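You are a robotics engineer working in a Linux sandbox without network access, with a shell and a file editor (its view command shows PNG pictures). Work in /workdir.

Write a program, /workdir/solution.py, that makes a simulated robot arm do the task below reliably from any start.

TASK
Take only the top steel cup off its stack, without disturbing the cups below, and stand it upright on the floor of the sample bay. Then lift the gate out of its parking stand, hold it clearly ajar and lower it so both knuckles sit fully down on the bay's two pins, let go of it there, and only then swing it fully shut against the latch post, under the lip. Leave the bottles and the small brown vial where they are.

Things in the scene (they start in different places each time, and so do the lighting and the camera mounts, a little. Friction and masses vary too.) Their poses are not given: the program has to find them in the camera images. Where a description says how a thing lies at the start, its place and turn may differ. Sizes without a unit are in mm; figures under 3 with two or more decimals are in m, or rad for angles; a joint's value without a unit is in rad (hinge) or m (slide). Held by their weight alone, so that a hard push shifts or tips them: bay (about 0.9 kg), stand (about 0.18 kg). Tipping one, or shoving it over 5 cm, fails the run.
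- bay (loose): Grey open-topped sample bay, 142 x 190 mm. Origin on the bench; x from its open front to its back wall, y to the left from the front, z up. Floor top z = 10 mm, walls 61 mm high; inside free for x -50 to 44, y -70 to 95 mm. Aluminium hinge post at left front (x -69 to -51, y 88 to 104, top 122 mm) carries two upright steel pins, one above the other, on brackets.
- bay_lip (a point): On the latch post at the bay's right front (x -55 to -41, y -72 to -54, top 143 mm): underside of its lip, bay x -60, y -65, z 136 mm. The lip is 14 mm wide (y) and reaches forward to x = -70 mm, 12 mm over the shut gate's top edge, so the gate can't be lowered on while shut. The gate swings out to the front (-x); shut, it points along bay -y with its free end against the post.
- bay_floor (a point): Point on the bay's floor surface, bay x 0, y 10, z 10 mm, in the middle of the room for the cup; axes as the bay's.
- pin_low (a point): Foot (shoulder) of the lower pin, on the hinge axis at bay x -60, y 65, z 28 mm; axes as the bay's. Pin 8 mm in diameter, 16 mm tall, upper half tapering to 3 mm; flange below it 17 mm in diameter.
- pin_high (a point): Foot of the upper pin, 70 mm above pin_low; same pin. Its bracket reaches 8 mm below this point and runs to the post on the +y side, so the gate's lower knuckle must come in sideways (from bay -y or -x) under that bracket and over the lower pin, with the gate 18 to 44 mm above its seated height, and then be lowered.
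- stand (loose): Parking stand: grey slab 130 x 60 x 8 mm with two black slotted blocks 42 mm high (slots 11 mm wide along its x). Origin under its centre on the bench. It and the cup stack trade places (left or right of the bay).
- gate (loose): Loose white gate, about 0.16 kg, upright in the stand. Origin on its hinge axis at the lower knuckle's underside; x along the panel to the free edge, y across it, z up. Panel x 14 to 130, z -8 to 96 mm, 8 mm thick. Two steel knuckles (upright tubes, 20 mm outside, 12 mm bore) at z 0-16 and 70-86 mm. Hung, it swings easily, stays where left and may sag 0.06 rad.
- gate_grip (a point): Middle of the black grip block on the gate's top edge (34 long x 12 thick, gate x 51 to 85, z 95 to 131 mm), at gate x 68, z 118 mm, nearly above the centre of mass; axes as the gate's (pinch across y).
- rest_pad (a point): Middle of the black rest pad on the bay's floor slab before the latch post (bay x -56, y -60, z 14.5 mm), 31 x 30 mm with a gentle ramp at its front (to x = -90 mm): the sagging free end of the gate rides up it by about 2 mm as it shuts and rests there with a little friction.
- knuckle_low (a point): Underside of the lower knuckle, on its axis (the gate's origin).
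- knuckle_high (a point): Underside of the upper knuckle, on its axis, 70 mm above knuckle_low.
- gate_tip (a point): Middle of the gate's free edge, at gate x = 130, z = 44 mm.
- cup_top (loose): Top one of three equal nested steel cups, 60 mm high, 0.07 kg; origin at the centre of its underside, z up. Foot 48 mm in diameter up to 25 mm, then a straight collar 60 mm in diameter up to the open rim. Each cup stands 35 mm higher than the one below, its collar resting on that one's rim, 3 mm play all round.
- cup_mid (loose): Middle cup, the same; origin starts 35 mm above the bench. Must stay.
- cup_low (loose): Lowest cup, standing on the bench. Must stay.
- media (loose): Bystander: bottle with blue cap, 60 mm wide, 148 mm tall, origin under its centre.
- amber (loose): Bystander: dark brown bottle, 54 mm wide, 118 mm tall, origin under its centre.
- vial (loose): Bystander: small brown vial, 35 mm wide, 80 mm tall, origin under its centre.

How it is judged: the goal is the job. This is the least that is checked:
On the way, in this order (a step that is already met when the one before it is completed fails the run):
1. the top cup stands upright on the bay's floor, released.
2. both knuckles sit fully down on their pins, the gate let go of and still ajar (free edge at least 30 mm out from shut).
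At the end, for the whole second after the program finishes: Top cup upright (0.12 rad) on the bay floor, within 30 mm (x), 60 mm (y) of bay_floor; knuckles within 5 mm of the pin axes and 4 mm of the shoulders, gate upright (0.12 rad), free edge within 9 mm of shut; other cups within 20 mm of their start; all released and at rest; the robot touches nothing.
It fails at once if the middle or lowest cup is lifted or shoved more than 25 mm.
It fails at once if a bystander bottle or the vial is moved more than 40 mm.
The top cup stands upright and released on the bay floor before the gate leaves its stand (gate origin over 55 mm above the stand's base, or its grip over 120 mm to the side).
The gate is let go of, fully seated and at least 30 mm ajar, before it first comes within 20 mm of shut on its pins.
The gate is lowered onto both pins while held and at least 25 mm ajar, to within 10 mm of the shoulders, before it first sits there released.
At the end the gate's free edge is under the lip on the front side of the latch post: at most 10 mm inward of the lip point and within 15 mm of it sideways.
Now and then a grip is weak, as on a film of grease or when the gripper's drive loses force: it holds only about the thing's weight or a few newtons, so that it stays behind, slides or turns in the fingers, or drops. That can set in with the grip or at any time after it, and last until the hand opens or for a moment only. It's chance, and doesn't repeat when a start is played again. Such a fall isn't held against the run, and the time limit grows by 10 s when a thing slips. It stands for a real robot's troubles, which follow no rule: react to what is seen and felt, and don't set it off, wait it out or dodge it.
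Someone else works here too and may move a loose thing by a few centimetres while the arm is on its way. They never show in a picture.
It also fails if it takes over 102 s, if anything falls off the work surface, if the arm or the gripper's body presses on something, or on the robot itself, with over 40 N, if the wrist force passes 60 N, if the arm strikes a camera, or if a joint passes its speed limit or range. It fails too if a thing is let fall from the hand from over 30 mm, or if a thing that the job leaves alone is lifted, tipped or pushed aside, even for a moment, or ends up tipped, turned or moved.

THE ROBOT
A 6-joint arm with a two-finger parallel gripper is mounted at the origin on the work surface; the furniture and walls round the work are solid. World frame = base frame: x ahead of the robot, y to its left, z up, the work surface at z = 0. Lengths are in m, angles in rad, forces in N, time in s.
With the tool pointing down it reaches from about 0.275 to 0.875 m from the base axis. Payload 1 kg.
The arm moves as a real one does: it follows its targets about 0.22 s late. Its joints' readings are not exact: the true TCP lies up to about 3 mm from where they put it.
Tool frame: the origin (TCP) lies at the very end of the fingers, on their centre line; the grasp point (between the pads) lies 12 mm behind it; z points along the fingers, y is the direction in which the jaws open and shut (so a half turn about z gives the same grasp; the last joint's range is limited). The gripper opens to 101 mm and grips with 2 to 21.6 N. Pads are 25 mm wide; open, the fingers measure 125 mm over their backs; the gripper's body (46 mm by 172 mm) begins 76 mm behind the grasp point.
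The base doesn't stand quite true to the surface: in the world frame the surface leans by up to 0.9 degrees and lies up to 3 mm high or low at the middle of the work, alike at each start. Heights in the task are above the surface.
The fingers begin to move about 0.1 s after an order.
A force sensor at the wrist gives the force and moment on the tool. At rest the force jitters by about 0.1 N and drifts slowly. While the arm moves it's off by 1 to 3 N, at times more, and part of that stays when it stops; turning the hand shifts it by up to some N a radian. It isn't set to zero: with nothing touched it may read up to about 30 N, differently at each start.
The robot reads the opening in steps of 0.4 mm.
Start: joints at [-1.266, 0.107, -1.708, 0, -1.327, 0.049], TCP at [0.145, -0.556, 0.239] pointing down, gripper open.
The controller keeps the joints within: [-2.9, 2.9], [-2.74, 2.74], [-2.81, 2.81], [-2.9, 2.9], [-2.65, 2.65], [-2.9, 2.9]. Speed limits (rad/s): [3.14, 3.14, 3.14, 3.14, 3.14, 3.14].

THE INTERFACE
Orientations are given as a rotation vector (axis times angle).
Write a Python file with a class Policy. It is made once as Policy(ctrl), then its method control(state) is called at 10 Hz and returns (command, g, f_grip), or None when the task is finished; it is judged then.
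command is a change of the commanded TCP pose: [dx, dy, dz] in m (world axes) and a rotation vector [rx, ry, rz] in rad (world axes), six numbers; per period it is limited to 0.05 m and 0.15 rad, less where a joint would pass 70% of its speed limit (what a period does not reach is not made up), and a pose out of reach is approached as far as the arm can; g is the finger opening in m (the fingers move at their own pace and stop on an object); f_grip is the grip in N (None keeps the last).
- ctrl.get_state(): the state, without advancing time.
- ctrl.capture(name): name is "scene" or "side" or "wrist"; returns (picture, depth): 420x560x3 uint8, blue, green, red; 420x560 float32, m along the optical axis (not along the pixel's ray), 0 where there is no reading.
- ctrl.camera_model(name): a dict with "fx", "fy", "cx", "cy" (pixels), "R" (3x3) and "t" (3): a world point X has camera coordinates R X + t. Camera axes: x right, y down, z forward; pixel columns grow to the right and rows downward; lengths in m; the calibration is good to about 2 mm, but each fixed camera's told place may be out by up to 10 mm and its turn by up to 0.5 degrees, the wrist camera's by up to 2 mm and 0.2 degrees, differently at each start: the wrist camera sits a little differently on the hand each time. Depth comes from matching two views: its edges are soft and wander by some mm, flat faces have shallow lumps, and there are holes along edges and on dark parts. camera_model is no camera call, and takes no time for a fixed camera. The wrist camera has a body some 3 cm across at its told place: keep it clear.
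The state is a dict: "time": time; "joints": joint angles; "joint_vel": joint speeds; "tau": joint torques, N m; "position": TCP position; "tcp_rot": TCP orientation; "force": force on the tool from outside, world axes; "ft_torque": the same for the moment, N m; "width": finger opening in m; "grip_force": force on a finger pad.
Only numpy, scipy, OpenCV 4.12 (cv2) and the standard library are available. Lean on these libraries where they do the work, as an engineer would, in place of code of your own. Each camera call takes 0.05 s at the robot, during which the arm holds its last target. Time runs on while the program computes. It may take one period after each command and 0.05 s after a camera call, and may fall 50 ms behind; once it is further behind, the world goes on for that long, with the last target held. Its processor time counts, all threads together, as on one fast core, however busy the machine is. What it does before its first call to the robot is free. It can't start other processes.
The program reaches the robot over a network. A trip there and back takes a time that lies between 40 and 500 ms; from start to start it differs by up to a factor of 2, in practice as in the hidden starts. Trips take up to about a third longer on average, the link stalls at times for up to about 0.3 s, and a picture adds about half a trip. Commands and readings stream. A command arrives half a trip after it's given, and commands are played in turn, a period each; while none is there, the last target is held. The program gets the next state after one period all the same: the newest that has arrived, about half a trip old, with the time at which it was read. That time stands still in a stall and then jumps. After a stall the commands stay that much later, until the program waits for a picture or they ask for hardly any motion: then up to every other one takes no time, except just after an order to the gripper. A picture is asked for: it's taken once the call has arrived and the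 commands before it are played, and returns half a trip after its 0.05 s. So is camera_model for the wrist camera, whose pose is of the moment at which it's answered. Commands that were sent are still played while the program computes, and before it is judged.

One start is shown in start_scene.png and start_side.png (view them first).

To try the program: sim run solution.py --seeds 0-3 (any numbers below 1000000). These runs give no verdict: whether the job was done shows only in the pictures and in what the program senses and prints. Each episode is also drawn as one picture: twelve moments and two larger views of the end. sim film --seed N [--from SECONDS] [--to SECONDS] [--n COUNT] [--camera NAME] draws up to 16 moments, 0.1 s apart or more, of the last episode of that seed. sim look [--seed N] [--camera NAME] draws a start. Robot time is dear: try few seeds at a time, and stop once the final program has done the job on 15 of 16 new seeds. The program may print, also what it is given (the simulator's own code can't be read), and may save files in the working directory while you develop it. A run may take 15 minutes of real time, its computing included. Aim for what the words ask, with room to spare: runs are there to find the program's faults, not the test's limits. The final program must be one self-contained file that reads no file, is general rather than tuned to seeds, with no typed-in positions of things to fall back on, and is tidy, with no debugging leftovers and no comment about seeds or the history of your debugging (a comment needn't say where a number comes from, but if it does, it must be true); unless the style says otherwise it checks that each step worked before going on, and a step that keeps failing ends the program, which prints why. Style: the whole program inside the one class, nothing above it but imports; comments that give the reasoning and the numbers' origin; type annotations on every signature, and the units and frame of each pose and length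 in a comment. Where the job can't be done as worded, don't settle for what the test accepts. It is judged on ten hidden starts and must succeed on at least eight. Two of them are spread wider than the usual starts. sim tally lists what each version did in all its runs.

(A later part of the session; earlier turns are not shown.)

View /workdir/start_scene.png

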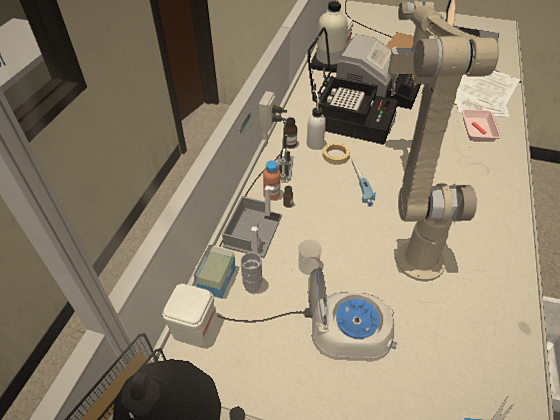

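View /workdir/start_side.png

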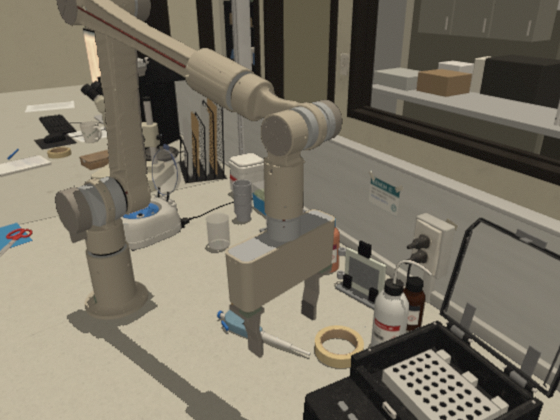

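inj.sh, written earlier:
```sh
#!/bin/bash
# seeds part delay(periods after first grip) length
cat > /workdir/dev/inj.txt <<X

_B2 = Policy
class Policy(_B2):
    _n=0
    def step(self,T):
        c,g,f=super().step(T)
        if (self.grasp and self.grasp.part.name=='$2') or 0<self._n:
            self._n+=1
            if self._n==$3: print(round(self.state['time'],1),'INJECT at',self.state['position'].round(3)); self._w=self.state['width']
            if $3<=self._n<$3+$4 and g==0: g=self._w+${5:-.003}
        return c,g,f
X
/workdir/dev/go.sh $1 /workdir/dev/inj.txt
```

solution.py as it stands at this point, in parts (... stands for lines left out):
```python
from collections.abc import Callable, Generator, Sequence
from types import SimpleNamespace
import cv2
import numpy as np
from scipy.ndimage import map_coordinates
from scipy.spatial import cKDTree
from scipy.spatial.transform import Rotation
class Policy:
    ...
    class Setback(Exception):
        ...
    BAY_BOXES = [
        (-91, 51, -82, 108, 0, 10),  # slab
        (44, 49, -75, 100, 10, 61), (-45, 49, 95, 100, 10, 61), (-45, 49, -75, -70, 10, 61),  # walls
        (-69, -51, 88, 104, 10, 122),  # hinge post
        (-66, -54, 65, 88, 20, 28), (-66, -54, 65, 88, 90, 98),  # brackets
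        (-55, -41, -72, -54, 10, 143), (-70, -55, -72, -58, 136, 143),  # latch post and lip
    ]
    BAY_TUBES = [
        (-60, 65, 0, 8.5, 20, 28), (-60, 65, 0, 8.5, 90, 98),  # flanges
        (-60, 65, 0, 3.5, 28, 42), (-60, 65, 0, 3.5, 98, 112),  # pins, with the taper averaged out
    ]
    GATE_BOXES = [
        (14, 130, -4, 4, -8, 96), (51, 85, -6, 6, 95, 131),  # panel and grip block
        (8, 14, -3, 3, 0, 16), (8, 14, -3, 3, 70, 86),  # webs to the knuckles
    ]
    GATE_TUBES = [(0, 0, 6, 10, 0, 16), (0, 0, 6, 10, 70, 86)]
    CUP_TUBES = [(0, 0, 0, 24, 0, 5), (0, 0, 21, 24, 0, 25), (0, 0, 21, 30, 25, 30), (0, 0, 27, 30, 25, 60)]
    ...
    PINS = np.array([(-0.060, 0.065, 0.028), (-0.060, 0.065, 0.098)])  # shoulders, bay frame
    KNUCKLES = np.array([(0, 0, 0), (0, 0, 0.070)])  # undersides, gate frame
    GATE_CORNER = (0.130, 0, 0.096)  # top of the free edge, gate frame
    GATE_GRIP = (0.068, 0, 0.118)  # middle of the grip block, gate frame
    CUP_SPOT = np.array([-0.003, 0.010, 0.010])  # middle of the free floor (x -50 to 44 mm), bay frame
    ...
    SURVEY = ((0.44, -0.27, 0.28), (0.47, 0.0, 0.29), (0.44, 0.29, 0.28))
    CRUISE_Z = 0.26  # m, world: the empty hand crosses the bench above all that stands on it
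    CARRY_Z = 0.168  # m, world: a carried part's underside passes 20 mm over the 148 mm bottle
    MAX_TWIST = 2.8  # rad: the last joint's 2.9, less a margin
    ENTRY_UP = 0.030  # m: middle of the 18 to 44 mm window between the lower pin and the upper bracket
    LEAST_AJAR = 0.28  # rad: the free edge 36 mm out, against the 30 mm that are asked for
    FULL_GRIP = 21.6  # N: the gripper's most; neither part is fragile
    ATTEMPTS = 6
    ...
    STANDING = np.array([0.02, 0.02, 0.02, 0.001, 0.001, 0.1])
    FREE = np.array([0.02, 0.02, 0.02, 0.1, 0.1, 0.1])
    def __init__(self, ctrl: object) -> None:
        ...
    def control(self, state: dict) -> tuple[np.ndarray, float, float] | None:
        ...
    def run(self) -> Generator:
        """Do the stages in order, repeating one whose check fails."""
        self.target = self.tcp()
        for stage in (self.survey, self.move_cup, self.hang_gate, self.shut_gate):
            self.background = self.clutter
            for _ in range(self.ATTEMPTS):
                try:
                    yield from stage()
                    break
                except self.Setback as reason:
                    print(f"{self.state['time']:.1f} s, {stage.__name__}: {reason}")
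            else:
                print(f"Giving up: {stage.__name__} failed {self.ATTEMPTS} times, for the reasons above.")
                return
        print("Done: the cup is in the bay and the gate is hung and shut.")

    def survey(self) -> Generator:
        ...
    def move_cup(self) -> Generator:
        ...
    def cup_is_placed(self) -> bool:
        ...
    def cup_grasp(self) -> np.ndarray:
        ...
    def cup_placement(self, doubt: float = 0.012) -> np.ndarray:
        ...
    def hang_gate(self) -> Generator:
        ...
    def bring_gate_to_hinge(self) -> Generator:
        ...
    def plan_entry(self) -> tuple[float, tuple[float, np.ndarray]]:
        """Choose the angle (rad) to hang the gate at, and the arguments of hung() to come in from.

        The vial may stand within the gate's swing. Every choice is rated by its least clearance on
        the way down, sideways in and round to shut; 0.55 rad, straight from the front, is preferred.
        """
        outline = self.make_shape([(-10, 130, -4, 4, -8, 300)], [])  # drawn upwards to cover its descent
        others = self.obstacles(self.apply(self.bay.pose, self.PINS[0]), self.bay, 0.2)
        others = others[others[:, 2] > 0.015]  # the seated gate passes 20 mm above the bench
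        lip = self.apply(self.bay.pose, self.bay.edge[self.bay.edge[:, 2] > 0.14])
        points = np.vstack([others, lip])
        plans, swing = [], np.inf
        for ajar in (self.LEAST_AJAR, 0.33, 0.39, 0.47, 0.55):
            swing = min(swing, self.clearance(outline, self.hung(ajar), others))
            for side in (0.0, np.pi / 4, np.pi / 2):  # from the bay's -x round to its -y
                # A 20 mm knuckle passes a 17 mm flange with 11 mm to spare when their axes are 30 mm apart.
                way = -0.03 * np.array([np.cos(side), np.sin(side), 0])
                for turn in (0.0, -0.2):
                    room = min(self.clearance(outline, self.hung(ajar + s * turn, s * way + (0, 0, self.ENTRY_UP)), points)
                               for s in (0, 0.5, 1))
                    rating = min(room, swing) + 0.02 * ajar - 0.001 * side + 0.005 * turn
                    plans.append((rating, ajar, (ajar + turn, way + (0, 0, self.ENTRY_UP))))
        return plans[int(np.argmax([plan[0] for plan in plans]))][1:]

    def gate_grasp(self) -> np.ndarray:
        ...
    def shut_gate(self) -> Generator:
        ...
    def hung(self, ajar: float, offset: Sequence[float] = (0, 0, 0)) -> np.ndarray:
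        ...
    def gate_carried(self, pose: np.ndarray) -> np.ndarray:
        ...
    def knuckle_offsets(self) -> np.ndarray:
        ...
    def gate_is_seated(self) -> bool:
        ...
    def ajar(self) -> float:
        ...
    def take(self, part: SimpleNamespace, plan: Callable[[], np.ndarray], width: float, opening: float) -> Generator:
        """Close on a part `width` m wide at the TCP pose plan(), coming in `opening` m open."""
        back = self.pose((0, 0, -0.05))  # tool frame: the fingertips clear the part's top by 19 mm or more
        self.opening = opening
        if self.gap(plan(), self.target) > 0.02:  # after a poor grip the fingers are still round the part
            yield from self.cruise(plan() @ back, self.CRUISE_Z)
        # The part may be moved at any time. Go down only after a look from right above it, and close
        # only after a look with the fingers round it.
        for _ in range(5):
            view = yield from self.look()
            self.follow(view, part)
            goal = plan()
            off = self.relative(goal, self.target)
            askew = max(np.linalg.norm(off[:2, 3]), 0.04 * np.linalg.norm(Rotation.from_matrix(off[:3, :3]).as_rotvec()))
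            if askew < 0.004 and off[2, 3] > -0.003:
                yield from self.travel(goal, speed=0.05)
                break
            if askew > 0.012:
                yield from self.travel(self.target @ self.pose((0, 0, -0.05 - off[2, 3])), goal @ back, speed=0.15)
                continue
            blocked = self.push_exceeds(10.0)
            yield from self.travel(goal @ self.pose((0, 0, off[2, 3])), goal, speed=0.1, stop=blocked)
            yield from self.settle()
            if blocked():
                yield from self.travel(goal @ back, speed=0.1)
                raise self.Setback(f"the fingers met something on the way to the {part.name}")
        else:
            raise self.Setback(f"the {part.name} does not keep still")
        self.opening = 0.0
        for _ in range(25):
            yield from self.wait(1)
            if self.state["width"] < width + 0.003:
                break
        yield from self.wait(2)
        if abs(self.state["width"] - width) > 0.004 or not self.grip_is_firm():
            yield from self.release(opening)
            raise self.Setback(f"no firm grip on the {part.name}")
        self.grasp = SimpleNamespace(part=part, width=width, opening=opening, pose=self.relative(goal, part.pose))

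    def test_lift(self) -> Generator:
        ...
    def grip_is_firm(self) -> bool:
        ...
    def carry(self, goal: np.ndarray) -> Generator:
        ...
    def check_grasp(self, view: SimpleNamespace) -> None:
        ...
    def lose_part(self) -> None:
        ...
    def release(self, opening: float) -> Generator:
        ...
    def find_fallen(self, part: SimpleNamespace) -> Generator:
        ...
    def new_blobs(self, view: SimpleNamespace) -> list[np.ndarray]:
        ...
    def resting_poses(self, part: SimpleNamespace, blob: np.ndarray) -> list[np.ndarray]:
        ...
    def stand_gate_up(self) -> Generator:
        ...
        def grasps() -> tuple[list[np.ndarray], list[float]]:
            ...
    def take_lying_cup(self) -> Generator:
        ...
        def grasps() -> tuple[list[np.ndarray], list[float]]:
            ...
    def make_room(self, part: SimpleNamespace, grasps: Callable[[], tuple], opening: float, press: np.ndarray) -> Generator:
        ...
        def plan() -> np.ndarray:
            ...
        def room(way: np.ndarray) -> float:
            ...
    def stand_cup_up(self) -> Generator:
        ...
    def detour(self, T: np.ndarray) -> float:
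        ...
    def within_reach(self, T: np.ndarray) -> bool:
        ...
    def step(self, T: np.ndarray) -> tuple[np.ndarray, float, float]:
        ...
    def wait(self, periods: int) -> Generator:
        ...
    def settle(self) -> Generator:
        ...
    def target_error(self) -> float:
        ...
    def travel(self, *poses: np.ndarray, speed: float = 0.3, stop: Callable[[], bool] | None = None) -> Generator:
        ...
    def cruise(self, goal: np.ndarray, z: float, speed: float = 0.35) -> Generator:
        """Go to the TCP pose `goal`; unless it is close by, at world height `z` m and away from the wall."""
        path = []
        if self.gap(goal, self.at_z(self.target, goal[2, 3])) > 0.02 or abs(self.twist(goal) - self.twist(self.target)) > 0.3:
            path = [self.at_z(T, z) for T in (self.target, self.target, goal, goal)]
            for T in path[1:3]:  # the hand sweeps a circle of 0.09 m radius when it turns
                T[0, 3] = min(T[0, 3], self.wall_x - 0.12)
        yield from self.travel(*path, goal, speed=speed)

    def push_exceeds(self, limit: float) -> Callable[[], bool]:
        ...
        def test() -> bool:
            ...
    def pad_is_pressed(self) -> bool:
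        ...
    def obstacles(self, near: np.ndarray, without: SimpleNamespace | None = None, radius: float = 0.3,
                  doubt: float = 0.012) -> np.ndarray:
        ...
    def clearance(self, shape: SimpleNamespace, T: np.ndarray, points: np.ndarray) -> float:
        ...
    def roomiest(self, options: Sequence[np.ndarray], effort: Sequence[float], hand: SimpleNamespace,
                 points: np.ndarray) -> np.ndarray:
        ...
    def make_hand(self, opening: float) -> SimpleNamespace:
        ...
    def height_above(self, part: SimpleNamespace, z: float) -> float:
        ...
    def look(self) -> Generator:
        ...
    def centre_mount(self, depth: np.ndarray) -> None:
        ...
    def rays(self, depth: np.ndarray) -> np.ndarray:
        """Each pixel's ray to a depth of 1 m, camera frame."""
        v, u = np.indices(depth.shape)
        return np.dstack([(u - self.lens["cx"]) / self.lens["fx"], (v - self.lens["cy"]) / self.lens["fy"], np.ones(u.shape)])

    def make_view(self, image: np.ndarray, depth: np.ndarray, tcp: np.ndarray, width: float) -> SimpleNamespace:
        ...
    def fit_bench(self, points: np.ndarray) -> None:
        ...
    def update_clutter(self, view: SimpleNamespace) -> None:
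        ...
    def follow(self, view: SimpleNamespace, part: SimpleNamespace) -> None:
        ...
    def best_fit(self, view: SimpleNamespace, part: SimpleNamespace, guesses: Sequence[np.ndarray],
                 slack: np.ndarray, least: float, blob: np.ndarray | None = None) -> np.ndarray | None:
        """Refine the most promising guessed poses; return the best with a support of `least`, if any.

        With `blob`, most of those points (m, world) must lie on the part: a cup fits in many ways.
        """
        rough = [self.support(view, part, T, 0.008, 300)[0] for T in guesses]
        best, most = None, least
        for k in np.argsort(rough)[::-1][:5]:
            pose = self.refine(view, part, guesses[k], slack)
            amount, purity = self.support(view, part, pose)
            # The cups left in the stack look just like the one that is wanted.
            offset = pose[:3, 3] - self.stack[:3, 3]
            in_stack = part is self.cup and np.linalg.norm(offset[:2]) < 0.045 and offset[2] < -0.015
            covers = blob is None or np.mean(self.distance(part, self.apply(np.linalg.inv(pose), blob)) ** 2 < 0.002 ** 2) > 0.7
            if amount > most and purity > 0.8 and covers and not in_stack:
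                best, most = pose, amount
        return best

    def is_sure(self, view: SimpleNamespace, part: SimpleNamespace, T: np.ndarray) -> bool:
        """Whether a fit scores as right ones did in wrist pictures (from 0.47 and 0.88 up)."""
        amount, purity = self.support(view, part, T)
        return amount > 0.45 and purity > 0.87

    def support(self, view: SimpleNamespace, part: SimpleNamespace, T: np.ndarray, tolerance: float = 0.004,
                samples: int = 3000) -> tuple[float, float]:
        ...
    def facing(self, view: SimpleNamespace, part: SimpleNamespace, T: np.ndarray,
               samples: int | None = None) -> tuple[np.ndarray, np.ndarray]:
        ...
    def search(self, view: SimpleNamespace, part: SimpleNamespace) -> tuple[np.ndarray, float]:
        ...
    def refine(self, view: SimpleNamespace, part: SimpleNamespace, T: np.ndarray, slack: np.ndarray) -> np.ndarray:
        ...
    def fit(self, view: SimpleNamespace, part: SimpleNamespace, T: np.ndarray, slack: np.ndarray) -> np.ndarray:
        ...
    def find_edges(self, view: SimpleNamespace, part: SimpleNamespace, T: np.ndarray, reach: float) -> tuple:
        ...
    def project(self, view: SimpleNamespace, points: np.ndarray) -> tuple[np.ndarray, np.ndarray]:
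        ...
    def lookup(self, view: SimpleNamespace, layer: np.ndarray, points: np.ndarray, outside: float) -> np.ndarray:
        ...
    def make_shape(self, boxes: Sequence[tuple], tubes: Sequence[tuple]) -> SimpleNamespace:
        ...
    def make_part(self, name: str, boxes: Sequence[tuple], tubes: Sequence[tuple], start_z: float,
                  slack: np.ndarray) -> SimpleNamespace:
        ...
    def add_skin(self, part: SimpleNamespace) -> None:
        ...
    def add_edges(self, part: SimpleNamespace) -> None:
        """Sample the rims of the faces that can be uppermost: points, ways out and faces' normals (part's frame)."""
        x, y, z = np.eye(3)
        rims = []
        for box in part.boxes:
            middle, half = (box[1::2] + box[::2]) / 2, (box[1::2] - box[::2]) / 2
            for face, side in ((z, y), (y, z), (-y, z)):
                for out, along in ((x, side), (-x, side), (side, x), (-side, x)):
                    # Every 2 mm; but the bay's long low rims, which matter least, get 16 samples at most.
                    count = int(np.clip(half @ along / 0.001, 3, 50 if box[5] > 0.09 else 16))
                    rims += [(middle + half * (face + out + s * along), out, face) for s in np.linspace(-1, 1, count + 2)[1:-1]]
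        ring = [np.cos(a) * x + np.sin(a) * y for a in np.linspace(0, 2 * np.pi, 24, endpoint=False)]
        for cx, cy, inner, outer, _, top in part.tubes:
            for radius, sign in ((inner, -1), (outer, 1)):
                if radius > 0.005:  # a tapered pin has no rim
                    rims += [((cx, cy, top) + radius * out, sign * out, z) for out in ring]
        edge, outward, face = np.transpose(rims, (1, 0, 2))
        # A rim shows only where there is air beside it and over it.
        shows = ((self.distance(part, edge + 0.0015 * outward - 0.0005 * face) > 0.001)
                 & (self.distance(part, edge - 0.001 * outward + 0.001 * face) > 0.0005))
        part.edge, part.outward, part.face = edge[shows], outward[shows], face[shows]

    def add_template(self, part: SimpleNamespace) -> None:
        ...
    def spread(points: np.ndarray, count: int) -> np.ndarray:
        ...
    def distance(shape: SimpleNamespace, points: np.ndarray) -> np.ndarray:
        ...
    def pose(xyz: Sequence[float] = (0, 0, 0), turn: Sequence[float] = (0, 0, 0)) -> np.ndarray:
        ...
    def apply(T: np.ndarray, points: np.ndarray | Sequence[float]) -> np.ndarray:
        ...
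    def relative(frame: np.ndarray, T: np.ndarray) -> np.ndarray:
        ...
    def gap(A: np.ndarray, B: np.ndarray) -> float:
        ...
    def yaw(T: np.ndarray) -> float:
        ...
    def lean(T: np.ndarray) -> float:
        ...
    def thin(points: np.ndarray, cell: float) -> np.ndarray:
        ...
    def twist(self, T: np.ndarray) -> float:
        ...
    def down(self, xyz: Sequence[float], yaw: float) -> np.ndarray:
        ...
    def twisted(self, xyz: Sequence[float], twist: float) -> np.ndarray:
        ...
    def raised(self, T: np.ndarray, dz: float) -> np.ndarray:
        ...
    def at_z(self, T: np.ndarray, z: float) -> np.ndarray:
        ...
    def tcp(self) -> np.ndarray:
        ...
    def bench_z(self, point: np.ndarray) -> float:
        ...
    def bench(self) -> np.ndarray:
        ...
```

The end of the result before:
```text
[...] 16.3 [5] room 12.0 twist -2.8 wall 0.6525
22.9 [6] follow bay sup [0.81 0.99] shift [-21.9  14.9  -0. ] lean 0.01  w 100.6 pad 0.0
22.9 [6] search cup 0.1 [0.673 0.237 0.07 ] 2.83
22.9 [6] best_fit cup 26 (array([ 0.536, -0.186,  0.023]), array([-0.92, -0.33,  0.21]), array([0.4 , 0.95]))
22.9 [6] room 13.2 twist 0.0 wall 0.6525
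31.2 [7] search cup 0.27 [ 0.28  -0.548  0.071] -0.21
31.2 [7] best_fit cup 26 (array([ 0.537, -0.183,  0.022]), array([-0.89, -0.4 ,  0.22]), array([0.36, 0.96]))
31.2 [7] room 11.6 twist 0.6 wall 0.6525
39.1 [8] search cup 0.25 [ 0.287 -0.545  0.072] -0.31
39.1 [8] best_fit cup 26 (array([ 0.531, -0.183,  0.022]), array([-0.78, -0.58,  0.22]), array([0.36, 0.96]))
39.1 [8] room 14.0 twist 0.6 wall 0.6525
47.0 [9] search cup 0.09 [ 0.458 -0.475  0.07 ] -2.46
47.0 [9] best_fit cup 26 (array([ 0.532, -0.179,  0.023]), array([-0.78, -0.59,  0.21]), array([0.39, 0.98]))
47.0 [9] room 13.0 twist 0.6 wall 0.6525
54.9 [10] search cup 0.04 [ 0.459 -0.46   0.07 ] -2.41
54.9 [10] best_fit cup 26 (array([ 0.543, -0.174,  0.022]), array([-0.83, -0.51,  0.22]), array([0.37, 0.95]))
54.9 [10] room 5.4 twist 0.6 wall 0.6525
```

```bash
cd /workdir; dev/inj.sh 21 cup 1 7; dev/inj.sh 22 gate 1 7; dev/inj.sh 23 gate 72 4
```

```text
seed 21: ran (58.56 s, 2.03 s of it while the program computed)
  peaks (forces smoothed over 0.04 s; joint_speed as a share of its limit): {'wrist_N': 3.12, 'joint_speed': 0.39}
  printed:
    14.4 INJECT at [ 0.436 -0.251  0.103]
    16.5 s, move_cup: the grip on the cup gave way
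    Done: the cup is in the bay and the gate is hung and shut.
    end: cup [-3.7  9.2  9.4] knuckles [[1.2, 1.8, 0.1], [-0.6, -0.9, 0.0]] out 3.1 bay [0.53  0.013] 0.18
    log 2938767
seed 21 drawn, picture: /workdir/pics/film_43_21.png
1 run
seed 22: ran (61.91 s, 2.21 s of it while the program computed)
  peaks (forces smoothed over 0.04 s; joint_speed as a share of its limit): {'wrist_N': 2.79, 'joint_speed': 0.38}
  printed:
    35.7 INJECT at [0.437 0.317 0.115]
    37.8 s, hang_gate: the grip on the gate gave way
    Done: the cup is in the bay and the gate is hung and shut.
    end: cup [-2.3  9.7  9.3] knuckles [[0.8, 1.6, -0.5], [-0.4, -0.8, -0.5]] out 2.3 bay [ 0.549 -0.028] 0.08
    log 2946482
seed 22 drawn, picture: /workdir/pics/film_44_22.png
1 run
seed 23: ran (102.05 s, 4.97 s of it while the program computed)
  peaks (forces smoothed over 0.04 s; joint_speed as a share of its limit): {'wrist_N': 8.66, 'joint_speed': 0.4}; upsets: ['bay was moved 27 mm at 10.1 s']
  printed:
    17.6 s, move_cup: the grip on the cup gave way
    47.9 INJECT at [0.441 0.031 0.158]
    48.9 s, hang_gate: the gate slipped out of the hand
    63.0 s, hang_gate: the gate slipped out of the hand
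    log 2959807
    Done: the cup is in the bay and the gate is hung and shut.
    end: cup [-20.6  -9.1   9.2] knuckles [[0.9, 0.4, -0.9], [-0.7, -2.0, -0.9]] out 2.3 bay [0.58  0.023] 0.08
seed 23 drawn, picture: /workdir/pics/film_45_23.png
1 run
```

```bash
cd /workdir; tail -n +10 data/r2959807.txt | cut -c1-200
```

View /workdir/pics/film_45_23.png

```text
8.7 [2] room 30.0 twist -0.6 wall 0.6525
8.7 [2] room 30.0 twist -0.6 wall 0.6525
12.3 [3] follow cup sup [0.8  0.97] shift [ 0.8  1.  -0.3] lean 0.004  w 100.6 pad 0.0
12.3 [3] room 30.0 twist -0.6 wall 0.6525
13.9 [4] follow cup sup [0.79 0.98] shift [ 0.6 -0.6  0.2] lean 0.012  w 100.6 pad 0.0
13.9 [4] room 30.0 twist -0.6 wall 0.6525
16.1 [5] held cup sup [0.78 0.98] shift [ 0.6 -1.2  0.7] lean 0.008  w 58.4 pad 10.59
17.6 [5] room 30.0 twist -0.6 wall 0.6525
17.8 [6] follow cup sup [0.77 0.97] shift [-0.2 -0.3 -1. ] lean 0.012  w 100.6 pad 0.0
17.8 [6] room 30.0 twist -0.6 wall 0.6525
20.0 [7] held cup sup [0.78 0.98] shift [-0.2 -0.4  0.1] lean 0.01  w 58.4 pad 21.58
20.4 [7] room 13.4 twist -2.8 wall 0.6525
24.1 [8] held cup sup [0.78 0.97] shift [ 0.1 -0.   0. ] lean 0.008  w 58.4 pad 21.58
24.1 [8] best_fit bay 846 (array([0.564, 0.015, 0.001]), array([ 0.01, -0.  ,  1.  ]), array([0.41, 0.99]))
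24.1 [8] follow bay sup [0.41 0.99] shift [23.4 17.   0. ] lean 0.005  w 58.4 pad 21.58
24.1 [8] room 10.1 twist -2.8 wall 0.6525
27.0 [9] held cup sup [0.78 0.98] shift [-0.1 -0.2  0.1] lean 0.008  w 58.4 pad 21.58
27.0 [9] follow bay sup [0.48 0.99] shift [ 0.1 -0.3 -0.2] lean 0.005  w 58.4 pad 21.58
27.0 [9] room 10.2 twist -2.8 wall 0.6525
28.5 [10] held cup sup [0.77 0.98] shift [ 0.   0.2 -0. ] lean 0.009  w 58.4 pad 21.58
28.5 [10] follow bay sup [0.48 0.99] shift [ 0.2  0.2 -0.2] lean 0.005  w 58.4 pad 21.58
28.5 [10] room 10.1 twist -2.8 wall 0.6525
31.6 [11] follow bay sup [0.73 0.99] shift [ 0.3 -0.1  0.6] lean 0.005  w 75.9 pad 0.0
31.6 [11] follow cup sup [0.73 0.95] shift [-0.1 -0.8 -1.7] lean 0.029  w 75.9 pad 0.0
31.6 [11] gate room 30.0
31.6 [11] gate room 30.0
37.1 [12] follow gate sup [0.65 0.94] shift [2.6 2.1 1.1] lean 0.01  w 60.0 pad 0.0
37.1 [12] gate room 30.0
38.8 [13] follow gate sup [0.54 0.87] shift [-0.9 -0.1 -0.2] lean 0.001  w 60.0 pad 0.0
38.8 [13] gate room 30.0
41.0 [14] held gate sup [0.51 0.88] shift [0.3 0.  0. ] lean 0.006  w 12.0 pad 21.56
41.5 [14] entry (0.55, (0.55, array([-0.03,  0.  ,  0.03]))) 0.03 0.03
45.0 [15] held gate sup [0.52 0.89] shift [-0.3  0.2  0.2] lean 0.004  w 12.0 pad 21.56
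45.0 [15] follow bay sup [0.67 0.99] shift [-1.5 -0.5 -0.2] lean 0.007  w 12.0 pad 21.56
45.0 [15] entry (0.55, (0.55, array([-0.03,  0.  ,  0.03]))) 0.03 0.03
47.4 [16] held gate sup [0.53 0.9 ] shift [-0.   0.1  0.1] lean 0.005 kn [[-29.8, 0.1, 30.4], [-30.0, -0.0, 30.4]] out 93.8 w 12.0 pad 21.56
47.4 [16] follow bay sup [0.7  0.99] shift [ 0.4  1.2 -0.4] lean 0.008  w 12.0 pad 21.56
48.9 [17] best_fit gate 45 None
51.7 [18] follow bay sup [0.71 0.99] shift [-1.2 -0.2  0.1] lean 0.009  w 100.6 pad 0.0
51.7 [18] search gate -0.29 [0.55  0.011 0.017] -2.25
51.7 [18] best_fit gate 48 (array([0.494, 0.009, 0.007]), array([-0.46,  0.89,  0.04]), array([0.76, 0.91]))
51.7 [18] room 3.6 twist -1.3 wall 0.6525
51.7 [18] room 3.6 twist -1.3 wall 0.6525
55.3 [19] follow gate sup [0.73 0.89] shift [ 2.3 -0.3 -0.4] lean 1.527  w 49.9 pad 0.0
55.3 [19] room 3.3 twist -1.31 wall 0.6525
56.8 [20] follow gate sup [0.72 0.88] shift [-1.   3.9  0.2] lean 1.528  w 49.9 pad 0.0
56.8 [20] room 0.9 twist -1.35 wall 0.6525
58.3 [21] follow gate sup [0.64 0.9 ] shift [ 0.2 -2.6 -0.1] lean 1.525  w 49.9 pad 0.0
58.3 [21] room 1.4 twist -1.37 wall 0.6525
65.6 [22] follow bay sup [0.65 0.99] shift [ 7.3  1.4 -0.4] lean 0.009  w 100.6 pad 0.0
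65.6 [22] search gate 0.31 [ 0.588 -0.315  0.016] 1.68
65.6 [22] best_fit gate 48 (array([0.474, 0.021, 0.019]), array([-0.94, -0.33, -0.09]), array([0.88, 0.98]))
65.6 [22] room 12.5 twist 0.55 wall 0.6525
65.6 [22] room 12.5 twist 0.55 wall 0.6525
68.5 [23] follow gate sup [0.91 0.98] shift [ 0.1  1.5 -0.5] lean 1.665  w 49.9 pad 0.0
68.5 [23] room 11.4 twist 0.55 wall 0.6525
70.0 [24] follow gate sup [0.82 0.97] shift [0.8 1.1 0.1] lean 1.667  w 49.9 pad 0.0
70.0 [24] room 11.2 twist 0.55 wall 0.6525
78.4 [25] held gate sup [0.7  0.98] shift [ 3.2  1.7 -5.5] lean 0.159 kn [[-14.1, -48.7, 10.3], [-25.5, -51.3, 9.3]] out -5.9 w 33.7 pad 21.6
79.0 [25] entry (0.47, (0.47, array([-0.03,  0.  ,  0.03]))) -0.002 0.026
82.1 [26] held gate sup [0.8  0.95] shift [-8.2  4.   0.5] lean 0.08  w 33.7 pad 21.6
82.1 [26] follow bay sup [0.65 0.99] shift [9.1 9.  0.4] lean 0.009  w 33.7 pad 21.6
82.1 [26] entry (0.55, (0.55, array([-0.03,  0.  ,  0.03]))) 0.03 0.03
84.7 [27] held gate sup [0.83 0.96] shift [-0.2  0.  -0. ] lean 0.01 kn [[-30.1, 0.1, 30.3], [-29.9, 0.1, 30.3]] out 94.2 w 33.7 pad 21.6
84.7 [27] follow bay sup [0.7 1. ] shift [ 0.7  0.  -0.2] lean 0.008  w 33.7 pad 21.6
86.1 [28] held gate sup [0.81 0.96] shift [ 0.2  0.3 -0. ] lean 0.008 kn [[-0.2, 0.5, 29.8], [-0.3, 0.3, 29.8]] out 71.8 w 33.7 pad 21.6
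86.1 [28] follow bay sup [0.69 1.  ] shift [ 0.7 -0.5  0.4] lean 0.008  w 33.7 pad 21.6
88.3 [29] held gate sup [0.83 0.97] shift [-0.3  0.1 -0.2] lean 0.009 kn [[-0.3, 0.2, 0.2], [-0.3, 0.2, 0.2]] out 71.5 w 33.7 pad 21.6
88.3 [29] follow bay sup [0.7 1. ] shift [-0.1  0.1 -0.2] lean 0.009  w 33.7 pad 21.6
89.4 [30] follow gate sup [0.86 0.98] shift [ 0.8  2.1 -0.9] lean 0.056 kn [[0.6, 2.0, -0.6], [-1.4, -1.5, -0.7]] out 69.3 w 56.1 pad 0.0
95.9 [31] follow bay sup [0.48 1.  ] shift [ 1.  -2.   0.1] lean 0.006  w 56.1 pad 0.13
95.9 [31] follow gate sup [0.7  0.97] shift [ 1.2  0.1 -0.5] lean 0.053 kn [[0.5, 2.0, 0.1], [1.3, -1.9, -0.0]] out 5.3 w 56.1 pad 0.13
100.5 [32] follow bay sup [0.68 1.  ] shift [-0.8 -0.5  0. ] lean 0.007  w 56.1 pad 0.0
100.5 [32] follow gate sup [0.59 0.96] shift [-0.2 -2.  -0.7] lean 0.037 kn [[0.9, 0.4, -0.9], [-0.7, -2.0, -0.9]] out 2.3 w 56.1 pad 0.0
```

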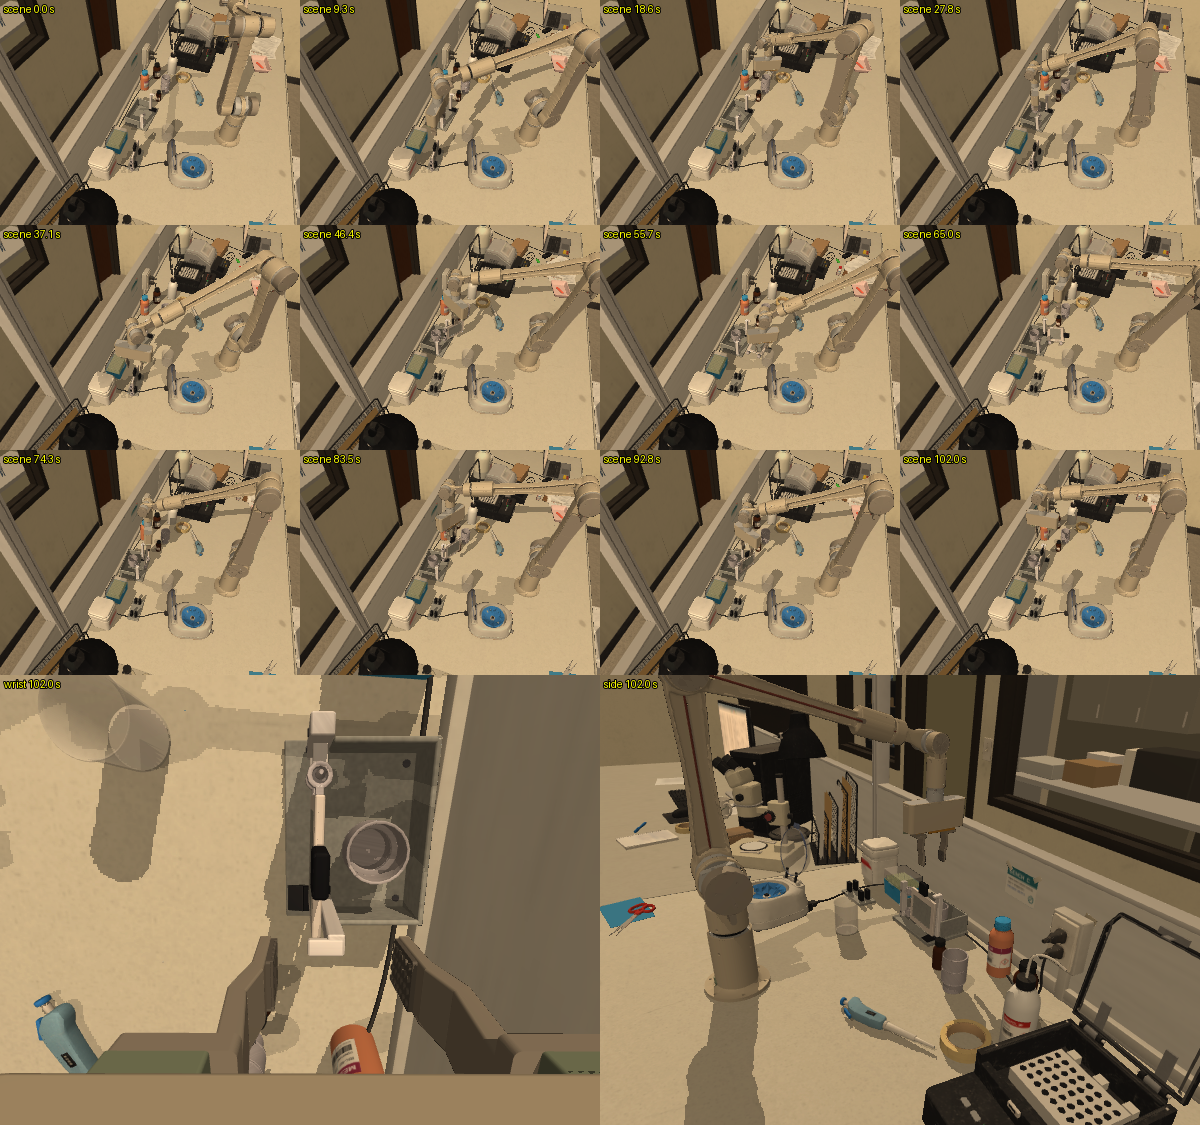

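```bash
cd /workdir; python3 -m pyflakes solution.py 2>&1 | head; awk 'length>120{print FILENAME": "FNR": "length}' solution.py; python3 - <<'E'
import ast,re
s=open('solution.py').read(); t=ast.parse(s)
print([type(n).__name__ for n in t.body])
for n in ast.walk(t):
    if isinstance(n,ast.FunctionDef):
        if n.returns is None or any(a.annotation is None for a in n.args.args if a.arg!='self'): print('ann',n.name)
        if len(re.findall(r'\b'+n.name+r'\b',s))<2: print('unused',n.name)
    if isinstance(n,ast.Lambda): print('lambda',n.lineno)
for c in re.findall(r'^    ([A-Z_]+) =',s,re.M):
    if s.count(c)<2: print('unused',c)
E
grep -n -i "seed\|debug\|was \|were " solution.py | head -40; sed -n 474,668p solution.py
```

```text
solution.py: 287: 123
solution.py: 386: 121
solution.py: 501: 125
solution.py: 538: 125
solution.py: 592: 124
solution.py: 610: 123
solution.py: 735: 126
solution.py: 826: 126
solution.py: 906: 128
solution.py: 981: 122
solution.py: 1096: 128
['ImportFrom', 'ImportFrom', 'Import', 'Import', 'ImportFrom', 'ImportFrom', 'ImportFrom', 'ClassDef']
unused __init__
unused control
30:    # it leaves out (slab outline, wall thicknesses, brackets, webs) was read off wrist pictures.
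86:        self.clutter = np.zeros((0, 3))  # all that was seen standing on the bench, m, world
89:        self.stack = np.eye(4)  # pose of the top cup while it was on its stack
186:        """TCP pose that stands the held cup in the bay, which may be `doubt` m from where it was measured."""
427:        """Whether the pads press with at least half of the force that was ordered."""
485:                self.follow(view, self.bay)  # wholly in the picture; if it was moved, it would pass for a new thing
615:        # A cup that was dragged came only about 0.7 of the way.
629:        raise self.Setback(f"the {part.name} lay too close to other things, and was dragged clear")
699:        # More than a guarded push can account for: a command was cut short, and is never made up.
945:        seeds = view.points[(abs(view.height - part.summit[2]) < 0.005) & (view.depth > 0)]
946:        seeds = self.thin(self.apply(np.linalg.inv(bench), seeds) * (1, 1, 0), 0.004)
947:        if not len(seeds):
953:        i, k = np.indices((len(seeds), len(yaws))).reshape(2, -1)
955:            solid, free = seeds[i, None] + tops[k, :count], seeds[i, None] + air[k, :count]
962:        pose = bench @ self.pose(seeds[i[0]], (0, 0, yaws[k[0]])) @ self.pose((0, 0, part.start_z) - pivot)
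1015:        Returns the edge points that were found and the directions across them (part's frame),
1016:        how many pixels that way each was found, and a pixel's size there (m).
    # ---------------------------------------------------------------- after a fall

    def find_fallen(self, part: SimpleNamespace) -> Generator:
        """Look for a lost part, first from above where the hand is, then along the whole bench."""
        self.opening = 0.101
        x, y = self.tcp()[:2, 3]
        here = (np.clip(x - 0.02, 0.36, self.SURVEY[1][0]), y, self.SURVEY[1][2])
        for spot in (here, *self.SURVEY):
            yield from self.cruise(self.down(spot, 0.0), spot[2])
            view = yield from self.look()
            if self.lookup(view, view.depth, self.apply(self.bay.pose, self.bay.edge), -1.0).min() >= 0:
                self.follow(view, self.bay)  # wholly in the picture; if it was moved, it would pass for a new thing
            places = [(self.resting_poses(part, blob), blob) for blob in self.new_blobs(view)]
            places.append(([self.search(view, part)[0]], None))  # back where it started
            if part is self.gate:  # on the pins, or perched on their tips
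                places.append(([self.hung(a, (0, 0, up)) for a in np.arange(0, 1.5, 0.06) for up in (0, 0.016)], None))
            for guesses, blob in places:
                part.pose = self.best_fit(view, part, guesses, self.FREE, 0.3, blob)
                if part.pose is not None:
                    return
        raise self.Setback(f"cannot find the {part.name}")

    def new_blobs(self, view: SimpleNamespace) -> list[np.ndarray]:
        """Points (m, world) of the three largest patches that rise above what stood there earlier."""
        fresh = view.sound & (view.height > 0.005) & (view.height < 0.16) & (view.points[..., 0] < self.wall_x - 0.02)
        points = view.points[fresh]
        # Heights of the background in 5 mm cells, 1.5 m each way from the base, widened by two cells.
        old, now = (tuple(np.clip(np.rint(p[:, :2] / 0.005).astype(int) + 300, 0, 600).T) for p in (self.background, points))
        relief = np.zeros((601, 601))
        np.maximum.at(relief, old, self.background[:, 2])
        above = points[:, 2] > cv2.dilate(relief, np.ones((5, 5)))[now] + 0.005
        fresh[fresh] = above & (self.distance(self.bay, self.apply(np.linalg.inv(self.bay.pose), points)) > 0.005)
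        joined = cv2.dilate(fresh.astype(np.uint8), np.ones((7, 7), np.uint8))
        labels = cv2.connectedComponents(joined)[1]
        sizes = np.bincount(labels[fresh], minlength=1)
        return [view.points[fresh & (labels == k)].astype(float) for k in np.argsort(-sizes)[:3] if sizes[k] > 300]

    def resting_poses(self, part: SimpleNamespace, blob: np.ndarray) -> list[np.ndarray]:
        """Poses in which a part might lie where the points `blob` (m, world) are."""
        turns = np.linspace(0, 2 * np.pi, 24, endpoint=False)
        if part is self.cup:  # as high as it is wide, so its middle is 30 mm below its top however it lies
            low, high = np.percentile(blob, (2, 98), axis=0)
            centre = (*(low + high)[:2] / 2, high[2] - 0.03)
            tips = [(0, 0), (0, np.pi)] + [(turn, np.pi / 2) for turn in turns]
            return [self.pose(centre, (0, 0, turn)) @ self.pose(turn=(0, tip, 0)) @ self.pose((0, 0, -0.03))
                    for turn, tip in tips]
        # The gate shows one face of its panel, whose plane is the blob's.
        centre = blob.mean(0)
        normal = np.linalg.svd(blob - centre, full_matrices=False)[2][2]
        face = self.pose(centre, Rotation.align_vectors(normal * np.sign(normal[2]), (0, 0, 1))[0].as_rotvec())
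        return [face @ self.pose(turn=(0, 0, turn)) @ self.pose(turn=(side * np.pi / 2, 0, 0))
                @ self.pose((-0.068, -side * 0.004, -0.049)) for side in (1, -1) for turn in turns]

    def stand_gate_up(self) -> Generator:
        """Pinch a lying gate lightly by the ends of its block and hinge it up about its lower edge."""
        gate = self.gate

        def grasps() -> tuple[list[np.ndarray], list[float]]:
            # Jaws along the gate's x, the hand tipped about them if clutter is near. The fingertips
            # go 5 mm past the block's middle, but their corners stay 2 mm off the bench.
            block = self.apply(gate.pose, self.GATE_GRIP)
            options, effort = [], []
            for turn in (np.pi / 2, -np.pi / 2):
                for tip in (0.0, -0.25, 0.25, -0.45, 0.45):
                    T = self.down(block, self.yaw(gate.pose) + turn) @ self.pose(turn=(0, tip, 0)) @ self.pose((0, 0, 0.005))
                    T = self.at_z(T, max(T[2, 3], self.bench_z(block) + 0.002 + 0.0125 * abs(np.sin(tip))))
                    if self.within_reach(T):
                        options.append(T)
                        # The camera sees more of the gate from over its panel.
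                        effort.append(0.03 * abs(tip) + 0.005 * (T[:3, 0] @ gate.pose[:3, 2] > 0) + self.detour(T))
            return options, effort

        if abs(gate.pose[2, 0]) > 0.45:
            raise self.Setback("the gate lies too steeply askew to be picked up")
        panel = self.apply(gate.pose, (0.068, 0, 0.055)) + (0, 0, 0.004)  # middle of its upper face, m, world
        plan = yield from self.make_room(gate, grasps, 0.05, panel)
        self.squeeze = 5.0  # N: carries its 1.6 N, yet lets it turn between the pads
        yield from self.take(gate, plan, 0.034, 0.05)
        # The hand follows the block's arc, coming upright on the way while the gate turns in it.
        foot = self.apply(gate.pose, (self.GATE_GRIP[0], 0, -0.008))  # middle of the lower edge, m, world
        pinch = self.apply(self.target, (0, 0, -0.005))  # m, world
        swing = Rotation.align_vectors((0, 0, 1), gate.pose[:3, 2])[0].as_rotvec()
        untip = Rotation.align_vectors((0, 0, -1), self.target[:3, 2])[0].as_rotvec()
        path = []
        for share in np.linspace(0, 1, 9):
            hinged = self.pose(foot, share * swing) @ self.pose(-foot)
            path.append(self.pose(self.apply(hinged, pinch), share * untip) @ self.pose(-pinch) @ self.target)
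        yield from self.travel(*path, speed=0.09)
        yield from self.settle()
        self.grasp.pose = self.relative(self.target, hinged @ gate.pose)
        self.squeeze = self.FULL_GRIP
        yield from self.wait(3)
        yield from self.travel(self.raised(self.target, 0.015), speed=0.06)
        view = yield from self.look()
        self.check_grasp(view)

    def take_lying_cup(self) -> Generator:
        """Grip a lying cup across its collar, with the hand tipped towards its mouth if there is room."""
        cup = self.cup

        def grasps() -> tuple[list[np.ndarray], list[float]]:
            options, effort = [], []
            upright = self.down(self.apply(cup.pose, (0, 0, 0.04)), np.arctan2(cup.pose[1, 2], cup.pose[0, 2]))
            for depth in (0.012, 0.005):  # m past the cup's axis: at the pads' middle, or near their tips
                for tip in (0.45, 0.2, 0.0):
                    for flip in (0, np.pi):  # on the mouth's side, the camera is uppermost when the hand leans over
                        T = upright @ self.pose(turn=(0, -tip, 0)) @ self.pose((0, 0, depth), (0, 0, flip))
                        if self.within_reach(T):
                            options.append(T)
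                            effort.append(self.detour(T) + 0.01 * flip - 0.02 * tip - depth)
            return options, effort

        if self.lean(cup.pose) > 2.2:
            raise self.Setback("the cup stands on its head, which one turn of the hand cannot undo")
        collar = self.apply(cup.pose, (0, 0, 0.036)) + (0, 0, 0.030)  # its top, m, world
        plan = yield from self.make_room(cup, grasps, 0.072, collar)
        yield from self.take(cup, plan, 0.060, 0.072)

    def make_room(self, part: SimpleNamespace, grasps: Callable[[], tuple], opening: float, press: np.ndarray) -> Generator:
        """Return a plan for take() from the TCP poses and efforts of grasps(), with the hand `opening` m open.

        If there is room for none of them, the closed fingertips press on the point `press` (m, world)
        and draw the part along the bench to where there is most room; the stage then starts afresh.
        """
        hand = self.make_hand(opening)

        def plan() -> np.ndarray:
            return self.roomiest(*grasps(), hand, self.obstacles(press, part))

        def room(way: np.ndarray) -> float:
            return max((self.clearance(hand, self.pose(way) @ T, points) for T in options), default=0.0)

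        points = self.obstacles(press, part, 0.25)
        points, options = points[points[:, 2] > 0.008], grasps()[0]
        if room(np.zeros(3)) > 0.003:  # as much as a closer look may take off it
            return plan
        ways = [length * np.array([np.cos(a), np.sin(a), 0]) for length in (0.04, 0.07) for a in np.arange(16) * np.pi / 8]
        ways = [way for way in ways if np.linalg.norm((press + way)[:2]) > 0.32  # the arm reaches in to 0.275 m
                and all(self.clearance(part, self.pose(s * way) @ part.pose, points) > 0.005 for s in (0.5, 1))]
        if not ways:
            raise self.Setback(f"the {part.name} is hemmed in on all sides")
        # A cup that was dragged came only about 0.7 of the way.
        way = ways[int(np.argmax([min(room(0.7 * way), room(way)) for way in ways]))]
        starts = [self.twisted(press, twist) for twist in np.linspace(-2.4, 2.4, 17)]
        along = np.vstack([points - s * way for s in (0, 0.5, 1)])
        start = self.roomiest(starts, [self.detour(T) for T in starts], self.make_hand(0.0), along)
        self.opening = 0.0
        yield from self.cruise(self.raised(start, 0.03), self.CRUISE_Z)
        yield from self.settle()
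        # The arm gave about 0.5 mm a newton when it pushed, so 3 mm too deep presses with some 6 N.
        yield from self.travel(self.raised(start, -0.003), speed=0.04, stop=self.push_exceeds(10.0))
        yield from self.wait(3)
        yield from self.travel(self.pose(way) @ self.target, speed=0.05)
        yield from self.travel(self.raised(self.target, 0.04), speed=0.1)
        part.pose = None
        raise self.Setback(f"the {part.name} lay too close to other things, and was dragged clear")

    def stand_cup_up(self) -> Generator:
        """Set a cup that lies in the fingers down upright on a free patch of bench, by leaning the hand."""
        cup = self.cup
        start = self.target[:3, 3]
        points = self.obstacles(start, cup, 1.0)
        points = points[points[:, 2] > 0.012]
        spots = np.mgrid[0.3:self.wall_x - 0.1:0.03, -0.3:0.31:0.03, 0:1].reshape(3, -1).T  # m, world
        spots = spots[np.linalg.norm(spots, axis=1) > 0.33]
        room = np.minimum(cKDTree(points[:, :2]).query(spots[:, :2])[0], 0.08)  # the open hand takes 65 mm
        options, effort = [], []
        for spot in spots[np.argsort(np.linalg.norm(spots - start, axis=1) - 20 * room)[:12]]:
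            for twist in np.linspace(-1.6, 1.6, 9):
                for tip in (-1.1, -0.85, 0.85, 1.1):
                    T = self.twisted(spot, twist) @ self.pose(turn=(0, tip, 0))
                    # Its weight rights the cup from a lean of up to 0.65 rad (foot 48 mm, middle 30 mm up).
                    lean = self.lean(T @ self.grasp.pose)
                    if lean < 0.5 and self.within_reach(T):
                        lowest = self.apply(T @ self.grasp.pose, cup.skin[:3000])[:, 2].min()
                        options.append(self.raised(T, self.bench_z(spot) - lowest))
                        effort.append(0.03 * lean + 0.002 * abs(twist - self.twist(self.target)))
        goal = self.roomiest(options, effort, self.make_hand(0.101), points)
        yield from self.carry(goal)
        yield from self.travel(self.raised(goal, 0.02), speed=0.15)
        view = yield from self.look()
        self.check_grasp(view)
        goal = self.raised(self.target, 0.001 - self.height_above(cup, self.bench_z(cup.pose[:3, 3])))
        yield from self.travel(goal, speed=0.04)
        yield from self.release(0.101)
        yield from self.travel(self.target @ self.pose((0, 0, -0.07)), speed=0.15)
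        cup.pose = self.bench() @ self.pose((*cup.pose[:2, 3], 0))

    def detour(self, T: np.ndarray) -> float:
        """Effort (m of clearance) of turning the hand to TCP pose T; it keeps a choice from flipping."""
        return 0.015 * min(abs(self.twist(T) - self.twist(self.target)), 1.0)

    def within_reach(self, T: np.ndarray) -> bool:
        """Whether the wrist can give a leaning TCP pose, clear of its singularity and over the surveyed bench."""
        # Leaning back towards the base lines the hand up with the forearm; leaning to the side uses
```

```bash
cd /workdir; for l in 287 386 735 826 906 981 1096; do sed -n ${l}p solution.py; done; python3 - <<'E'
import re
s=open('solution.py').read()
def rep(a,b):
    global s
    assert s.count(a)==1,(s.count(a),a)
    s=s.replace(a,b)
s=re.sub(r'\bseeds\b','anchors',s)
rep('''"""Whether a fit scores as right ones did in wrist pictures (from 0.47 and 0.88 up)."""''',
    '''"""Whether a fit scores well enough to be taken without trying other guesses."""''')
rep('''        # A cup that was dragged came only about 0.7 of the way.
''','''        # The cup slips and rolls under the fingertips, and was measured to follow by about 0.7 of the way.
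''')
rep('''                    room = min(self.clearance(outline, self.hung(ajar + s * turn, s * way + (0, 0, self.ENTRY_UP)), points)
                               for s in (0, 0.5, 1))
''','''                    path = [self.hung(ajar + s * turn, s * way + (0, 0, self.ENTRY_UP)) for s in (0, 0.5, 1)]
                    room = min(self.clearance(outline, T, points) for T in path)
''')
rep('''            askew = max(np.linalg.norm(off[:2, 3]), 0.04 * np.linalg.norm(Rotation.from_matrix(off[:3, :3]).as_rotvec()))
''','''            askew = max(np.linalg.norm(off[:2, 3]), 0.04 * Rotation.from_matrix(off[:3, :3]).magnitude())  # m
''')
rep('''        old, now = (tuple(np.clip(np.rint(p[:, :2] / 0.005).astype(int) + 300, 0, 600).T) for p in (self.background, points))
''','''        old, now = (tuple(np.clip(np.rint(p[:, :2] / 0.005).astype(int) + 300, 0, 600).T)
                    for p in (self.background, points))
''')
rep('''                    T = self.down(block, self.yaw(gate.pose) + turn) @ self.pose(turn=(0, tip, 0)) @ self.pose((0, 0, 0.005))
''','''                    upright = self.down(block, self.yaw(gate.pose) + turn)
                    T = upright @ self.pose(turn=(0, tip, 0)) @ self.pose((0, 0, 0.005))
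''')
rep('''grasps: Callable[[], tuple], opening: float, press: np.ndarray) -> Generator:''','''grasps: Callable[[], tuple], opening: float,
                  press: np.ndarray) -> Generator:''')
rep('''        ways = [length * np.array([np.cos(a), np.sin(a), 0]) for length in (0.04, 0.07) for a in np.arange(16) * np.pi / 8]
''','''        ways = [length * np.array([np.cos(a), np.sin(a), 0])
                for length in (0.04, 0.07) for a in np.arange(16) * np.pi / 8]  # m, world
''')
rep('''        if self.gap(goal, self.at_z(self.target, goal[2, 3])) > 0.02 or abs(self.twist(goal) - self.twist(self.target)) > 0.3:
''','''        far = self.gap(goal, self.at_z(self.target, goal[2, 3])) > 0.02
        if far or abs(self.twist(goal) - self.twist(self.target)) > 0.3:
''')
rep('''        return np.dstack([(u - self.lens["cx"]) / self.lens["fx"], (v - self.lens["cy"]) / self.lens["fy"], np.ones(u.shape)])
''','''        x, y = (u - self.lens["cx"]) / self.lens["fx"], (v - self.lens["cy"]) / self.lens["fy"]
        return np.dstack([x, y, np.ones(u.shape)])
''')
rep('''            covers = blob is None or np.mean(self.distance(part, self.apply(np.linalg.inv(pose), blob)) ** 2 < 0.002 ** 2) > 0.7
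''','''            covers = blob is None or np.mean(
                abs(self.distance(part, self.apply(np.linalg.inv(pose), blob))) < 0.002) > 0.7
''')
rep('''                    rims += [(middle + half * (face + out + s * along), out, face) for s in np.linspace(-1, 1, count + 2)[1:-1]]
''','''                    shares = np.linspace(-1, 1, count + 2)[1:-1]
                    rims += [(middle + half * (face + out + s * along), out, face) for s in shares]
''')
open('solution.py','w').write(s)
E
awk 'length>120{print FNR": "$0}' solution.py
```

```text
                    room = min(self.clearance(outline, self.hung(ajar + s * turn, s * way + (0, 0, self.ENTRY_UP)), points)
            askew = max(np.linalg.norm(off[:2, 3]), 0.04 * np.linalg.norm(Rotation.from_matrix(off[:3, :3]).as_rotvec()))
        if self.gap(goal, self.at_z(self.target, goal[2, 3])) > 0.02 or abs(self.twist(goal) - self.twist(self.target)) > 0.3:
        return np.dstack([(u - self.lens["cx"]) / self.lens["fx"], (v - self.lens["cy"]) / self.lens["fy"], np.ones(u.shape)])
            covers = blob is None or np.mean(self.distance(part, self.apply(np.linalg.inv(pose), blob)) ** 2 < 0.002 ** 2) > 0.7
            T = self.pose(T[:3, 3]) @ self.pose(-self.bench()[:3, 3]) @ self.bench() @ self.pose(turn=(0, 0, self.yaw(T)))
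                    rims += [(middle + half * (face + out + s * along), out, face) for s in np.linspace(-1, 1, count + 2)[1:-1]]
988:             T = self.pose(T[:3, 3]) @ self.pose(-self.bench()[:3, 3]) @ self.bench() @ self.pose(turn=(0, 0, self.yaw(T)))
```

```bash
cd /workdir; python3 - <<'E'
s=open('solution.py').read()
def rep(a,b):
    global s
    assert s.count(a)==1,(s.count(a),a)
    s=s.replace(a,b)
rep('''            T = self.pose(T[:3, 3]) @ self.pose(-self.bench()[:3, 3]) @ self.bench() @ self.pose(turn=(0, 0, self.yaw(T)))
''','''            T = self.pose(T[:3, 3] - self.bench()[:3, 3]) @ self.bench() @ self.pose(turn=(0, 0, self.yaw(T)))
''')
rep('''        print("Done: the cup is in the bay and the gate is hung and shut.")
''','''        print(f"Done: the cup is in the bay and the gate is hung, its top corner {self.ajar() * 130:.1f} mm from shut.")
''')
open('solution.py','w').write(s)
E
awk 'length>120{print FNR": "$0}' solution.py; sim run solution.py --seeds 100-103
```

```text
seed 100: ran (57.33 s, 2.07 s of it while the program computed)
  peaks (forces smoothed over 0.04 s; joint_speed as a share of its limit): {'wrist_N': 3.26, 'joint_speed': 0.39}
  printed:
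    Done: the cup is in the bay and the gate is hung, its top corner 2.5 mm from shut.
seed 101: ran (56.64 s, 2.7 s of it while the program computed)
  peaks (forces smoothed over 0.04 s; joint_speed as a share of its limit): {'wrist_N': 3.07, 'joint_speed': 0.39}
  printed:
    Done: the cup is in the bay and the gate is hung, its top corner 2.6 mm from shut.
seed 102: ran (56.94 s, 2.64 s of it while the program computed)
  peaks (forces smoothed over 0.04 s; joint_speed as a share of its limit): {'wrist_N': 3.59, 'joint_speed': 0.39}; upsets: ['bay was moved 26 mm at 17.7 s']
  printed:
    Done: the cup is in the bay and the gate is hung, its top corner 1.5 mm from shut.
seed 103: ran (60.47 s, 2.08 s of it while the program computed)
  peaks (forces smoothed over 0.04 s; joint_speed as a share of its limit): {'wrist_N': 2.96, 'joint_speed': 0.39}; upsets: ['bay was moved 18 mm at 18.1 s']
  printed:
    37.2 s, hang_gate: the grip on the gate gave way
    Done: the cup is in the bay and the gate is hung, its top corner 2.1 mm from shut.
seed 100 drawn, picture: /workdir/pics/film_49_100.png
seed 101 drawn, picture: /workdir/pics/film_49_101.png
seed 102 drawn, picture: /workdir/pics/film_49_102.png
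seed 103 drawn, picture: /workdir/pics/film_49_103.png
4 run
```

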